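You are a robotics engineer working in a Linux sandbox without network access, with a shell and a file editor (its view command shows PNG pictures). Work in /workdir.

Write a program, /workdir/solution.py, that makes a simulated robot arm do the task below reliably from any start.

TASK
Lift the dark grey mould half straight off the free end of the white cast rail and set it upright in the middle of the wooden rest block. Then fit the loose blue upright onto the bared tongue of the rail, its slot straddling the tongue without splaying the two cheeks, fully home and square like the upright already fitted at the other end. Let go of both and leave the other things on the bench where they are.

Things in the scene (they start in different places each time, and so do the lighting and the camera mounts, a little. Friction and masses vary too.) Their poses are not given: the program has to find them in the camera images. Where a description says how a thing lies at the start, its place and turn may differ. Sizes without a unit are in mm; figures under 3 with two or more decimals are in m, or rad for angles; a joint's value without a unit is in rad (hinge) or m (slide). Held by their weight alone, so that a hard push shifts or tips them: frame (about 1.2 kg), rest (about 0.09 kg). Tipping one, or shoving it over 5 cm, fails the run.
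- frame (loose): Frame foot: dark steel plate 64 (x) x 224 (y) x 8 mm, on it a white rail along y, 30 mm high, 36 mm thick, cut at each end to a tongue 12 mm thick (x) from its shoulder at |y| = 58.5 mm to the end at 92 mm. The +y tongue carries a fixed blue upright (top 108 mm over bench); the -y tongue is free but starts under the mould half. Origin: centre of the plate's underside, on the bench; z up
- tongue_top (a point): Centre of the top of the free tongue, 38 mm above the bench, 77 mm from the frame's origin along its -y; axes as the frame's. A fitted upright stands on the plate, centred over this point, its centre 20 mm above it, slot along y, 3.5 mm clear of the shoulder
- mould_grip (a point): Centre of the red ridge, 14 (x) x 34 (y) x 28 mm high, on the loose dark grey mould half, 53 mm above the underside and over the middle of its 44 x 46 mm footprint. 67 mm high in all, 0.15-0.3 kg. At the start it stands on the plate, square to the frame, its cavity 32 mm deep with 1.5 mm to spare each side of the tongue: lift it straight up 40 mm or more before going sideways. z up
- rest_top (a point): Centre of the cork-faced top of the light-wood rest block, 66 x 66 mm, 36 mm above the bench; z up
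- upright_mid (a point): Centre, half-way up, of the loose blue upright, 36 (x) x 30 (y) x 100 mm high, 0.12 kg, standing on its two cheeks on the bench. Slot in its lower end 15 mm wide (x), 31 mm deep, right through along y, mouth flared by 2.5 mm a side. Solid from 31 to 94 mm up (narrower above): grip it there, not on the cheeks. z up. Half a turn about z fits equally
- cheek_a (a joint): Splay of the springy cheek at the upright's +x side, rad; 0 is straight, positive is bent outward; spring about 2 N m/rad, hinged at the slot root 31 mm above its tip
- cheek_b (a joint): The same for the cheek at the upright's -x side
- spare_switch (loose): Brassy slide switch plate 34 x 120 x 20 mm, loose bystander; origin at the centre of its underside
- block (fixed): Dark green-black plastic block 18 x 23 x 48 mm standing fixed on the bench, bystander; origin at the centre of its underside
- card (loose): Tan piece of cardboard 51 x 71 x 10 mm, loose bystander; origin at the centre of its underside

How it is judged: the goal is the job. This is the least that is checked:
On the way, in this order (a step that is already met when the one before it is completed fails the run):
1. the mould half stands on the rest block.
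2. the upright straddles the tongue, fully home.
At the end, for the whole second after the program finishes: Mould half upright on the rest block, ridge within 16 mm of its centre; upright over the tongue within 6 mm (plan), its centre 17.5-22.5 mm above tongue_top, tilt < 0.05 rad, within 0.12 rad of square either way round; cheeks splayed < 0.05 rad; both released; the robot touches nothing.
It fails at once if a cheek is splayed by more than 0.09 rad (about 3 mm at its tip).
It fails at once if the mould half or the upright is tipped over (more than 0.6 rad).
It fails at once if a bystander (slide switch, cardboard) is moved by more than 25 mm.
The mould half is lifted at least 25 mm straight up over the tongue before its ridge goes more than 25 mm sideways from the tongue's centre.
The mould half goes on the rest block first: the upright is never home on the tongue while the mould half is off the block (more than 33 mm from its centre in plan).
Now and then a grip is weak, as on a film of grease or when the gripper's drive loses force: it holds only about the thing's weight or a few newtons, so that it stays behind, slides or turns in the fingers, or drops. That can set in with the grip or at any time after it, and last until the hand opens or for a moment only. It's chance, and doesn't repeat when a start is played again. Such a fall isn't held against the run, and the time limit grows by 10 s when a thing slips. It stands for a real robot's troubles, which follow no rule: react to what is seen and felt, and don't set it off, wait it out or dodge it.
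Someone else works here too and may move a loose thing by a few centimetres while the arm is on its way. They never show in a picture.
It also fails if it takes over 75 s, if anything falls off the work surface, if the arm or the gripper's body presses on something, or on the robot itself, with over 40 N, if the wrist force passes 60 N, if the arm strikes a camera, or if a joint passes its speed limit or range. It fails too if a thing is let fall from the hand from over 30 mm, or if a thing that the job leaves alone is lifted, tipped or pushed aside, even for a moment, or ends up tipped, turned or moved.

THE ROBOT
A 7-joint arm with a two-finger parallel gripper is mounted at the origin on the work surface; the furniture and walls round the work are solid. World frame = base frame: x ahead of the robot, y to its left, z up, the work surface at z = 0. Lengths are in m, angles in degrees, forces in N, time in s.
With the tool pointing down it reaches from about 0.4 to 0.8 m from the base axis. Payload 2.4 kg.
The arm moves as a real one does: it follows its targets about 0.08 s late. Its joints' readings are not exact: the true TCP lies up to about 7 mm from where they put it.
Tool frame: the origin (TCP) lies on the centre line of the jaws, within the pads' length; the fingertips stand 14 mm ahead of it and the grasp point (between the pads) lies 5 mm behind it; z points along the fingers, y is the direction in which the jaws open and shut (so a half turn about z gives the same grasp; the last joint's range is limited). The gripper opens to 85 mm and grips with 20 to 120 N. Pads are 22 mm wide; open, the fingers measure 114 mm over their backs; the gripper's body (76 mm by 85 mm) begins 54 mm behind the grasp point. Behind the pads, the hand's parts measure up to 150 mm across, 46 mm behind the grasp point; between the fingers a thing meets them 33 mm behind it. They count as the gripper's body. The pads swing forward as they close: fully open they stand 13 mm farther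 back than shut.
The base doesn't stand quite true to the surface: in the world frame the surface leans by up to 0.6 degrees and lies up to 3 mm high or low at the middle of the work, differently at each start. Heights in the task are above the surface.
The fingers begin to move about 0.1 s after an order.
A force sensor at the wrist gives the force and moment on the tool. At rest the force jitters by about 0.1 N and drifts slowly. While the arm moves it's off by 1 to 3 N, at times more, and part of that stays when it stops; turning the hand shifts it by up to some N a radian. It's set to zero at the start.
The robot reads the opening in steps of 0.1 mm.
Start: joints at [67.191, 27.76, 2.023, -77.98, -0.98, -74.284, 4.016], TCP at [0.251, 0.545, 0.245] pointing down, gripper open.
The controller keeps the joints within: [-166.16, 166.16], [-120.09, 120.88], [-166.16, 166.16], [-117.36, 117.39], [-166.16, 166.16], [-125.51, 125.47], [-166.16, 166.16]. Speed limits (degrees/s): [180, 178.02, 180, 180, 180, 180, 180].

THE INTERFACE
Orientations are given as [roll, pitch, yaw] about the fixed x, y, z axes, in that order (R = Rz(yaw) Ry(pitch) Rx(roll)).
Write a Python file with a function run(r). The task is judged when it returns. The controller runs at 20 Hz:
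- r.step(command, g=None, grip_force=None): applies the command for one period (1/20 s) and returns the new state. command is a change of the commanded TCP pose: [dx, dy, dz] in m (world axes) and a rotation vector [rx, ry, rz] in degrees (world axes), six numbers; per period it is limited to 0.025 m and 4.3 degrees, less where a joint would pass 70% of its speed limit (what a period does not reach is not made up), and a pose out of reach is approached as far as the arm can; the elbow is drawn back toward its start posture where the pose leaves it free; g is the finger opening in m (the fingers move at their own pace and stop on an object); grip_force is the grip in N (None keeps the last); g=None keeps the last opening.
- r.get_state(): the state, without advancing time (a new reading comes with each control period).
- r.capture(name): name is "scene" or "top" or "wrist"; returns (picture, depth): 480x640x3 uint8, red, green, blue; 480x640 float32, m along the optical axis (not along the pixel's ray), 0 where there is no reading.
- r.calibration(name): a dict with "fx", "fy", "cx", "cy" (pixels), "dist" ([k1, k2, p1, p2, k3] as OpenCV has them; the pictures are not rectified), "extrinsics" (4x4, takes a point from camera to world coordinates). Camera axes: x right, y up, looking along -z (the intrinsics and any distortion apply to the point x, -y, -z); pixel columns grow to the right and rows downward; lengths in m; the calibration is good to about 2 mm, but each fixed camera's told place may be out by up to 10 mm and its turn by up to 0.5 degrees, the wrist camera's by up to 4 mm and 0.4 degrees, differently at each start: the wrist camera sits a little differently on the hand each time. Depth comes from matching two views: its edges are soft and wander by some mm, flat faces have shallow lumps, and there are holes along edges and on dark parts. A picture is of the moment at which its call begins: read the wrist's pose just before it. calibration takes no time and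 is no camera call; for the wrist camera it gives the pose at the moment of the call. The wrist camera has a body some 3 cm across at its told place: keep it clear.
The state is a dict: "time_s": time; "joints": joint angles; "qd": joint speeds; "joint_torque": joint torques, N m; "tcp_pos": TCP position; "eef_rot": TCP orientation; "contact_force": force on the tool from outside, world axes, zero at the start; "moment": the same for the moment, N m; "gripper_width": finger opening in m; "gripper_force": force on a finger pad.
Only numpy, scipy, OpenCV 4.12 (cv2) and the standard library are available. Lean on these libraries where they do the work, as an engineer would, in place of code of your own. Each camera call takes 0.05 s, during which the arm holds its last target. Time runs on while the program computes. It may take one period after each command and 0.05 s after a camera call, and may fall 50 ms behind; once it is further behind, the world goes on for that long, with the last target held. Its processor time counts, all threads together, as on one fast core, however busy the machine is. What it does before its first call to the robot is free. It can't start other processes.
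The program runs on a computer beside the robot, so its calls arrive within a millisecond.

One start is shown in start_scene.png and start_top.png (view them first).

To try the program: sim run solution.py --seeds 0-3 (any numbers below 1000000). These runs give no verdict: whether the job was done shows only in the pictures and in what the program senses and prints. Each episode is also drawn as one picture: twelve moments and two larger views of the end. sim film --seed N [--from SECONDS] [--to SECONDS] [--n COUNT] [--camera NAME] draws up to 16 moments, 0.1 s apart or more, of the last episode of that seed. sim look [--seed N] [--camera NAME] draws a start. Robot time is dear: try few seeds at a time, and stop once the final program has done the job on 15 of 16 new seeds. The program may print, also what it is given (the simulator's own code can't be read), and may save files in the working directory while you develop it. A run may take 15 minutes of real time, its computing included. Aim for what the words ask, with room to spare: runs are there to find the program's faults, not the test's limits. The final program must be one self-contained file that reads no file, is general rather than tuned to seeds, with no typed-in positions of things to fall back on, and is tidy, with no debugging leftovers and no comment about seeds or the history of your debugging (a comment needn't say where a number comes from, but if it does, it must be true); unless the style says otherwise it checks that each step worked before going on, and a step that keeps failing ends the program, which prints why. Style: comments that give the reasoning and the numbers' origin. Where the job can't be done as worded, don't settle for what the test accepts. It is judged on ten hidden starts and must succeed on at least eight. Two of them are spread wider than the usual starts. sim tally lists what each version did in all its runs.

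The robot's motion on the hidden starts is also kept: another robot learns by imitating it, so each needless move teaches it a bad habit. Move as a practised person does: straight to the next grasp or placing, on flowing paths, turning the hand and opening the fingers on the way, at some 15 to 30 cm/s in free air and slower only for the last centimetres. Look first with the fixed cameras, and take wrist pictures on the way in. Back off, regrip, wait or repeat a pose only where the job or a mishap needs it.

View /workdir/start_scene.png

View /workdir/start_top.png

```bash
cd /workdir; ls -la; sim --help; sim run --help; sim film --help; sim look --help; nproc; python3 -c "import matplotlib; print(1)"
```

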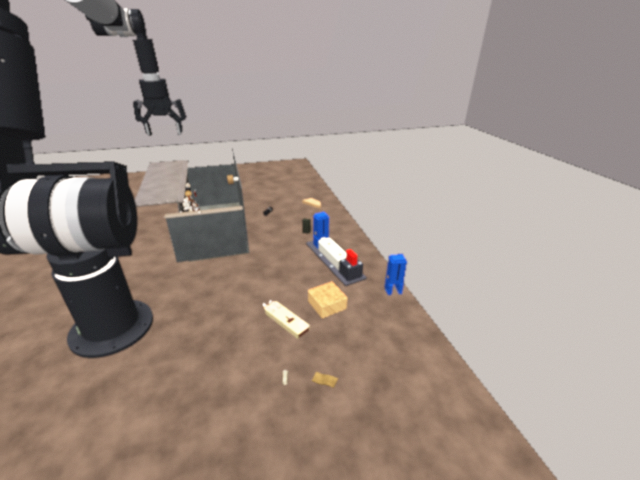

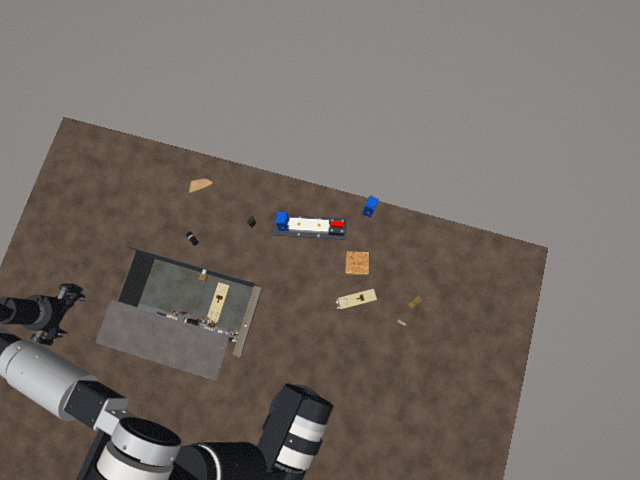

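```text
total 884
drwxr-xr-x  3 agent agent   4096 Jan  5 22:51 .
drwxr-xr-x 23 root  root    4096 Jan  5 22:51 ..
drwxr-xr-x  2 agent agent   4096 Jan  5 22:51 pics
-rw-r--r--  1 agent agent 393137 Jan  1  1970 start_scene.png
-rw-r--r--  1 agent agent 498682 Jan  1  1970 start_top.png
usage: sim [-h] {run,look,film,tally} ...

positional arguments:
  {run,look,film,tally}

options:
  -h, --help            show this help message and exit
usage: sim run [-h] [--seeds SEEDS] [--film] program

positional arguments:
  program

options:
  -h, --help     show this help message and exit
  --seeds SEEDS
  --film
usage: sim film [-h] [--seed SEED] [--from START] [--to STOP] [--n N]
                [--camera CAMERA]

options:
  -h, --help       show this help message and exit
  --seed SEED
  --from START
  --to STOP
  --n N
  --camera CAMERA
usage: sim look [-h] [--seed SEED] [--camera CAMERA]

options:
  -h, --help       show this help message and exit
  --seed SEED
  --camera CAMERA
4
Traceback (most recent call last):
  File "<string>", line 1, in <module>
    import matplotlib; print(1)
    ^^^^^^^^^^^^^^^^^
ModuleNotFoundError: No module named 'matplotlib'
```

```bash
cd /workdir; mkdir -p d; cat > probe.py <<'E'
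import numpy as np, pickle, time
def run(r):
    o={'state':r.get_state()}
    for n in ('top','scene','wrist'):
        o[n]=(r.calibration(n),)+tuple(r.capture(n))
    k=int(o['top'][1].sum())
    pickle.dump(o,open('d/start_%d.pkl'%k,'wb'))
    print(k,o['state'])
    for n in ('top','scene','wrist'): print(n,o[n][0])
E
sim run probe.py --seeds 0-5; ls d pics
```

```text
seed 0: ran (1.45 s)
  peaks (forces smoothed over 0.04 s; joint_speed as a share of its limit): {'wrist_N': 0.02, 'joint_speed': 0.0}
  printed:
    108981457 {'time_s': 0.0, 'joints': array([ 67.19089335,  27.76092225,   2.02682192, -77.98275309,
            -0.9744939 , -74.28419441,   4.01660118]), 'qd': array([-0.12912491, -0.054832  , -0.12571287,  0.04863994,  0.0777745 ,
            0.20544159, -0.00037245]), 'joint_torque': array([-8.84989684e-02, -3.93030983e+01, -1.60272094e+00,  1.66113536e+01,
           -6.36215912e-01,  5.80101333e-04,  2.80768576e-02]), 'tcp_pos': array([0.25100992, 0.54492088, 0.24522007]), 'eef_rot': array([-1.79994877e+02,  1.12867529e-02,  6.52670600e+01]), 'contact_force': array([0., 0., 0.]), 'moment': array([-0.00405777, -0.00262471, -0.00610352]), 'gripper_force': 0.0, 'gripper_width': 0.085384}
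    top {'fx': 456.0977382846619, 'fy': 456.0977382846619, 'cx': 316.18576982477293, 'cy': 238.66182423533013, 'dist': array([-0.05828373,  0.        ,  0.        ,  0.        ,  0.        ]), 'extrinsics': array([[-2.51141252e-04,  9.84021982e-01, -1.78046834e-01,
             2.57869229e-01],
           [-9.99993675e-01, -8.78803490e-04, -3.44640944e-03,
            -3.01130922e-02],
           [-3.54781083e-03,  1.78044842e-01,  9.84015979e-01,
             1.36462807e+00],
           [ 0.00000000e+00,  0.00000000e+00,  0.00000000e+00,
             1.00000000e+00]])}
    scene {'fx': 350.30049535545174, 'fy': 350.30049535545174, 'cx': 316.7439210919494, 'cy': 241.11547557998213, 'dist': array([0.0173888, 0.       , 0.       , 0.       , 0.       ]), 'extrinsics': array([[ 0.85683117,  0.29162202, -0.42520225,  0.09240853],
           [-0.51448289,  0.42939045, -0.7422474 , -0.7050683 ],
           [-0.0338779 ,  0.85473998,  0.51794966,  0.52529497],
           [ 0.        ,  0.        ,  0.        ,  1.        ]])}
    wrist {'fx': 416.94552585219907, 'fy': 416.94552585219907, 'cx': 315.6359865119003, 'cy': 237.9050775459488, 'dist': array([-0.029522,  0.      ,  0.      ,  0.      ,  0.      ]), 'extrinsics': array([[ 9.08284912e-01,  3.98346918e-01,  1.27821172e-01,
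             2.67028565e-01],
           [-4.18352128e-01,  8.64759214e-01,  2.77800284e-01,
             6.24635642e-01],
           [ 1.26350499e-04, -3.05796066e-01,  9.52097028e-01,
             3.73663680e-01],
           [ 0.00000000e+00,  0.00000000e+00,  0.00000000e+00,
             1.00000000e+00]])}
seed 1: ran (1.45 s)
  peaks (forces smoothed over 0.04 s; joint_speed as a share of its limit): {'wrist_N': 0.02, 'joint_speed': 0.0}
  printed:
    106182494 {'time_s': 0.0, 'joints': array([ 67.19190733,  27.76096715,   2.02679191, -78.02924691,
            -0.97436493, -74.28420463,   4.01638751]), 'qd': array([-0.11269127, -0.00777102,  0.1540702 ,  0.13673387,  0.08478876,
            0.07685036,  0.04876073]), 'joint_torque': array([-3.12952043e-01, -3.89668826e+01, -1.64034752e+00,  1.43116001e+01,
           -6.21462556e-01,  2.96674712e-02,  2.75981164e-02]), 'tcp_pos': array([0.25087571, 0.54461668, 0.244902  ]), 'eef_rot': array([-1.79997783e+02,  5.77396690e-02,  6.52689903e+01]), 'contact_force': array([0., 0., 0.]), 'moment': array([ 0.00602302, -0.01378039,  0.00407707]), 'gripper_force': 0.0, 'gripper_width': 0.085384}
    top {'fx': 456.0977382846619, 'fy': 456.0977382846619, 'cx': 316.18576982477293, 'cy': 238.66182423533013, 'dist': array([-0.05828373,  0.        ,  0.        ,  0.        ,  0.        ]), 'extrinsics': array([[-0.01893393,  0.98907629, -0.14618347,  0.26368111],
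           [-0.99981905, -0.01846185,  0.0045855 , -0.03095664],
           [ 0.0018366 ,  0.14624384,  0.98924687,  1.35587687],
           [ 0.        ,  0.        ,  0.        ,  1.        ]])}
    scene {'fx': 350.30049535545174, 'fy': 350.30049535545174, 'cx': 316.7439210919494, 'cy': 241.11547557998213, 'dist': array([0.0173888, 0.       , 0.       , 0.       , 0.       ]), 'extrinsics': array([[ 0.85636742,  0.27812086, -0.43506738,  0.11457977],
           [-0.51627511,  0.44527567, -0.73156653, -0.68229299],
           [-0.00973899,  0.8511042 ,  0.52490646,  0.52834041],
           [ 0.        ,  0.        ,  0.        ,  1.        ]])}
    wrist {'fx': 416.94552585219907, 'fy': 416.94552585219907, 'cx': 315.6359865119003, 'cy': 237.9050775459488, 'dist': array([-0.029522,  0.      ,  0.      ,  0.      ,  0.      ]), 'extrinsics': array([[ 9.08298163e-01,  3.98226784e-01,  1.28101035e-01,
             2.66926210e-01],
           [-4.18323338e-01,  8.64532552e-01,  2.78548113e-01,
             6.24422955e-01],
           [ 1.77804991e-04, -3.06592392e-01,  9.51840887e-01,
             3.73270624e-01],
           [ 0.00000000e+00,  0.00000000e+00,  0.00000000e+00,
             1.00000000e+00]])}
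seed 2: ran (1.45 s)
  peaks (forces smoothed over 0.04 s; joint_speed as a share of its limit): {'wrist_N': 0.04, 'joint_speed': 0.0}
  printed:
    111542520 {'time_s': 0.0, 'joints': array([ 67.19094247,  27.76095613,   2.02669545, -78.02899983,
            -0.97460626, -74.28366222,   4.01646356]), 'qd': array([ 0.09168156,  0.04061631,  0.08066675, -0.11692332,  0.0755307 ,
            0.07909128,  0.01846956]), 'joint_torque': array([-3.36553792e-02, -3.93609652e+01, -1.62025331e+00,  1.42103867e+01,
           -6.24873077e-01, -3.83125166e-03, -4.91136879e-03]), 'tcp_pos': array([0.25088849, 0.54461589, 0.24490406]), 'eef_rot': array([-1.79998005e+02,  5.69233859e-02,  6.52679253e+01]), 'contact_force': array([0., 0., 0.]), 'moment': array([ 0.00151688,  0.00791364, -0.00431007]), 'gripper_force': 0.0, 'gripper_width': 0.085384}
    top {'fx': 456.0977382846619, 'fy': 456.0977382846619, 'cx': 316.18576982477293, 'cy': 238.66182423533013, 'dist': array([-0.05828373,  0.        ,  0.        ,  0.        ,  0.        ]), 'extrinsics': array([[-0.02963626,  0.9836938 , -0.17739277,  0.23980048],
           [-0.99943331, -0.0319959 , -0.01045529, -0.05075923],
           [-0.01596065,  0.17698239,  0.9840846 ,  1.38646085],
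           [ 0.        ,  0.        ,  0.        ,  1.        ]])}
    scene {'fx': 350.30049535545174, 'fy': 350.30049535545174, 'cx': 316.7439210919494, 'cy': 241.11547557998213, 'dist': array([0.0173888, 0.       , 0.       , 0.       , 0.       ]), 'extrinsics': array([[ 8.61071181e-01,  2.66073084e-01, -4.33314591e-01,
             8.54405242e-02],
           [-5.08484310e-01,  4.51168371e-01, -7.33410395e-01,
            -7.02873268e-01],
           [ 3.57073037e-04,  8.51852226e-01,  5.23782071e-01,
             5.24994364e-01],
           [ 0.00000000e+00,  0.00000000e+00,  0.00000000e+00,
             1.00000000e+00]])}
    wrist {'fx': 416.94552585219907, 'fy': 416.94552585219907, 'cx': 315.6359865119003, 'cy': 237.9050775459488, 'dist': array([-0.029522,  0.      ,  0.      ,  0.      ,  0.      ]), 'extrinsics': array([[ 9.08289121e-01,  3.98247593e-01,  1.28100460e-01,
             2.66935636e-01],
           [-4.18342970e-01,  8.64526696e-01,  2.78536805e-01,
             6.24421415e-01],
           [ 1.80344762e-04, -3.06581877e-01,  9.51844273e-01,
             3.73270242e-01],
           [ 0.00000000e+00,  0.00000000e+00,  0.00000000e+00,
             1.00000000e+00]])}
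seed 3: ran (1.45 s)
  peaks (forces smoothed over 0.04 s; joint_speed as a share of its limit): {'wrist_N': 0.05, 'joint_speed': 0.0}
  printed:
    107885412 {'time_s': 0.0, 'joints': array([ 67.18959318,  27.81863809,   2.02623266, -78.02880175,
            -0.97450397, -74.28375111,   4.0164965 ]), 'qd': array([ 0.01319464,  0.08305722, -0.02254974, -0.09462797,  0.00757159,
            0.01675725,  0.00760761]), 'joint_torque': array([ 3.14766816e-01, -3.52099334e+01, -1.46402385e+00,  1.41734438e+01,
           -6.06747500e-01,  1.31228489e-02,  3.39606948e-02]), 'tcp_pos': array([0.25089598, 0.54458737, 0.24430238]), 'eef_rot': array([1.79999948e+02, 1.14463500e-01, 6.52660994e+01]), 'contact_force': array([0., 0., 0.]), 'moment': array([-0.00400858, -0.00557265, -0.00852155]), 'gripper_force': 0.0, 'gripper_width': 0.085384}
    top {'fx': 456.0977382846619, 'fy': 456.0977382846619, 'cx': 316.18576982477293, 'cy': 238.66182423533013, 'dist': array([-0.05828373,  0.        ,  0.        ,  0.        ,  0.        ]), 'extrinsics': array([[-0.01215511,  0.98517295, -0.17113303,  0.24333359],
           [-0.99991093, -0.01291914, -0.00335153, -0.04528408],
           [-0.00551273,  0.17107705,  0.98524223,  1.37693932],
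           [ 0.        ,  0.        ,  0.        ,  1.        ]])}
    scene {'fx': 350.30049535545174, 'fy': 350.30049535545174, 'cx': 316.7439210919494, 'cy': 241.11547557998213, 'dist': array([0.0173888, 0.       , 0.       , 0.       , 0.       ]), 'extrinsics': array([[ 0.87678519,  0.22390855, -0.42557337,  0.09195708],
           [-0.47984887,  0.4653583 , -0.74376523, -0.68815998],
           [ 0.03150871,  0.85633324,  0.51546153,  0.52737141],
           [ 0.        ,  0.        ,  0.        ,  1.        ]])}
    wrist {'fx': 416.94552585219907, 'fy': 416.94552585219907, 'cx': 315.6359865119003, 'cy': 237.9050775459488, 'dist': array([-0.029522,  0.      ,  0.      ,  0.      ,  0.      ]), 'extrinsics': array([[ 9.08278263e-01,  3.98151325e-01,  1.28476141e-01,
             2.66998013e-01],
           [-4.18366524e-01,  8.64229332e-01,  2.79422822e-01,
             6.24511964e-01],
           [ 2.19717272e-04, -3.07543792e-01,  9.51533902e-01,
             3.72585083e-01],
           [ 0.00000000e+00,  0.00000000e+00,  0.00000000e+00,
             1.00000000e+00]])}
seed 4: ran (1.45 s)
  peaks (forces smoothed over 0.04 s; joint_speed as a share of its limit): {'wrist_N': 0.02, 'joint_speed': 0.0}
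  printed:
    105862758 {'time_s': 0.0, 'joints': array([ 67.19157457,  27.81812108,   2.02672986, -78.02889726,
            -0.97439595, -74.28423541,   4.01626578]), 'qd': array([-0.04205634, -0.05285344, -0.0703739 ,  0.03788412,  0.03673089,
           -0.00311199, -0.00581633]), 'joint_torque': array([-2.13963785e-01, -3.49028890e+01, -1.64171282e+00,  1.42712331e+01,
           -6.49184734e-01,  5.84663223e-02, -1.23083630e-02]), 'tcp_pos': array([0.25087152, 0.54459591, 0.24430667]), 'eef_rot': array([-1.79999738e+02,  1.14540215e-01,  6.52687241e+01]), 'contact_force': array([0., 0., 0.]), 'moment': array([ 0.01582807, -0.01136838,  0.01699754]), 'gripper_force': 0.0, 'gripper_width': 0.085384}
    top {'fx': 456.0977382846619, 'fy': 456.0977382846619, 'cx': 316.18576982477293, 'cy': 238.66182423533013, 'dist': array([-0.05828373,  0.        ,  0.        ,  0.        ,  0.        ]), 'extrinsics': array([[-0.03461298,  0.98388328, -0.17542983,  0.26310025],
           [-0.9993943 , -0.03344281,  0.00962318, -0.03069856],
           [ 0.00360122,  0.17565666,  0.9844449 ,  1.35322041],
           [ 0.        ,  0.        ,  0.        ,  1.        ]])}
    scene {'fx': 350.30049535545174, 'fy': 350.30049535545174, 'cx': 316.7439210919494, 'cy': 241.11547557998213, 'dist': array([0.0173888, 0.       , 0.       , 0.       , 0.       ]), 'extrinsics': array([[ 0.85738438,  0.28966269, -0.42542631,  0.10602154],
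           [-0.51467136,  0.47880085, -0.71124056, -0.67540416],
           [-0.00232538,  0.82876129,  0.55959746,  0.55636864],
           [ 0.        ,  0.        ,  0.        ,  1.        ]])}
    wrist {'fx': 416.94552585219907, 'fy': 416.94552585219907, 'cx': 315.6359865119003, 'cy': 237.9050775459488, 'dist': array([-0.029522,  0.      ,  0.      ,  0.      ,  0.      ]), 'extrinsics': array([[ 9.08294842e-01,  3.98114848e-01,  1.28471972e-01,
             2.66974309e-01],
           [-4.18330532e-01,  8.64245200e-01,  2.79427630e-01,
             6.24518349e-01],
           [ 2.13003195e-04, -3.07546423e-01,  9.51533054e-01,
             3.72588767e-01],
           [ 0.00000000e+00,  0.00000000e+00,  0.00000000e+00,
             1.00000000e+00]])}
seed 5: ran (1.45 s)
  peaks (forces smoothed over 0.04 s; joint_speed as a share of its limit): {'wrist_N': 0.02, 'joint_speed': 0.0}
  printed:
    107592469 {'time_s': 0.0, 'joints': array([ 67.19116143,  27.81864591,   2.02675458, -78.0289581 ,
            -0.97441359, -74.28396491,   4.01623458]), 'qd': array([-0.06629772, -0.12786573,  0.03325654, -0.00062895,  0.05268252,
           -0.19017318, -0.08094314]), 'joint_torque': array([-8.81340910e-02, -3.52999391e+01, -1.63087537e+00,  1.41524894e+01,
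           -6.49391847e-01, -1.62460571e-02,  4.05257135e-02]), 'tcp_pos': array([0.25087559, 0.54459492, 0.24430075]), 'eef_rot': array([-1.79999747e+02,  1.14854810e-01,  6.52683698e+01]), 'contact_force': array([0., 0., 0.]), 'moment': array([-0.00133765,  0.00358048,  0.00573954]), 'gripper_force': 0.0, 'gripper_width': 0.085384}
    top {'fx': 456.0977382846619, 'fy': 456.0977382846619, 'cx': 316.18576982477293, 'cy': 238.66182423533013, 'dist': array([-0.05828373,  0.        ,  0.        ,  0.        ,  0.        ]), 'extrinsics': array([[-0.02274281,  0.98197729, -0.18762559,  0.23006889],
           [-0.99970955, -0.02383486, -0.00356605, -0.04610829],
           [-0.00797381,  0.18748999,  0.98223415,  1.3807125 ],
           [ 0.        ,  0.        ,  0.        ,  1.        ]])}
    scene {'fx': 350.30049535545174, 'fy': 350.30049535545174, 'cx': 316.7439210919494, 'cy': 241.11547557998213, 'dist': array([0.0173888, 0.       , 0.       , 0.       , 0.       ]), 'extrinsics': array([[ 0.84657177,  0.27883276, -0.45339666,  0.09933254],
           [-0.53197805,  0.41480096, -0.73820019, -0.67607391],
           [-0.01776502,  0.86613651,  0.49949169,  0.52081871],
           [ 0.        ,  0.        ,  0.        ,  1.        ]])}
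    wrist {'fx': 416.94552585219907, 'fy': 416.94552585219907, 'cx': 315.6359865119003, 'cy': 237.9050775459488, 'dist': array([-0.029522,  0.      ,  0.      ,  0.      ,  0.      ]), 'extrinsics': array([[ 9.08292228e-01,  3.98120156e-01,  1.28474006e-01,
             2.66973140e-01],
           [-4.18336209e-01,  8.64242557e-01,  2.79427304e-01,
             6.24523215e-01],
           [ 2.12937950e-04, -3.07546977e-01,  9.51532875e-01,
             3.72580793e-01],
           [ 0.00000000e+00,  0.00000000e+00,  0.00000000e+00,
             1.00000000e+00]])}
6 run
d:
start_105862758.pkl
start_106182494.pkl
start_107592469.pkl
start_107885412.pkl
start_108981457.pkl
start_111542520.pkl

pics:
```

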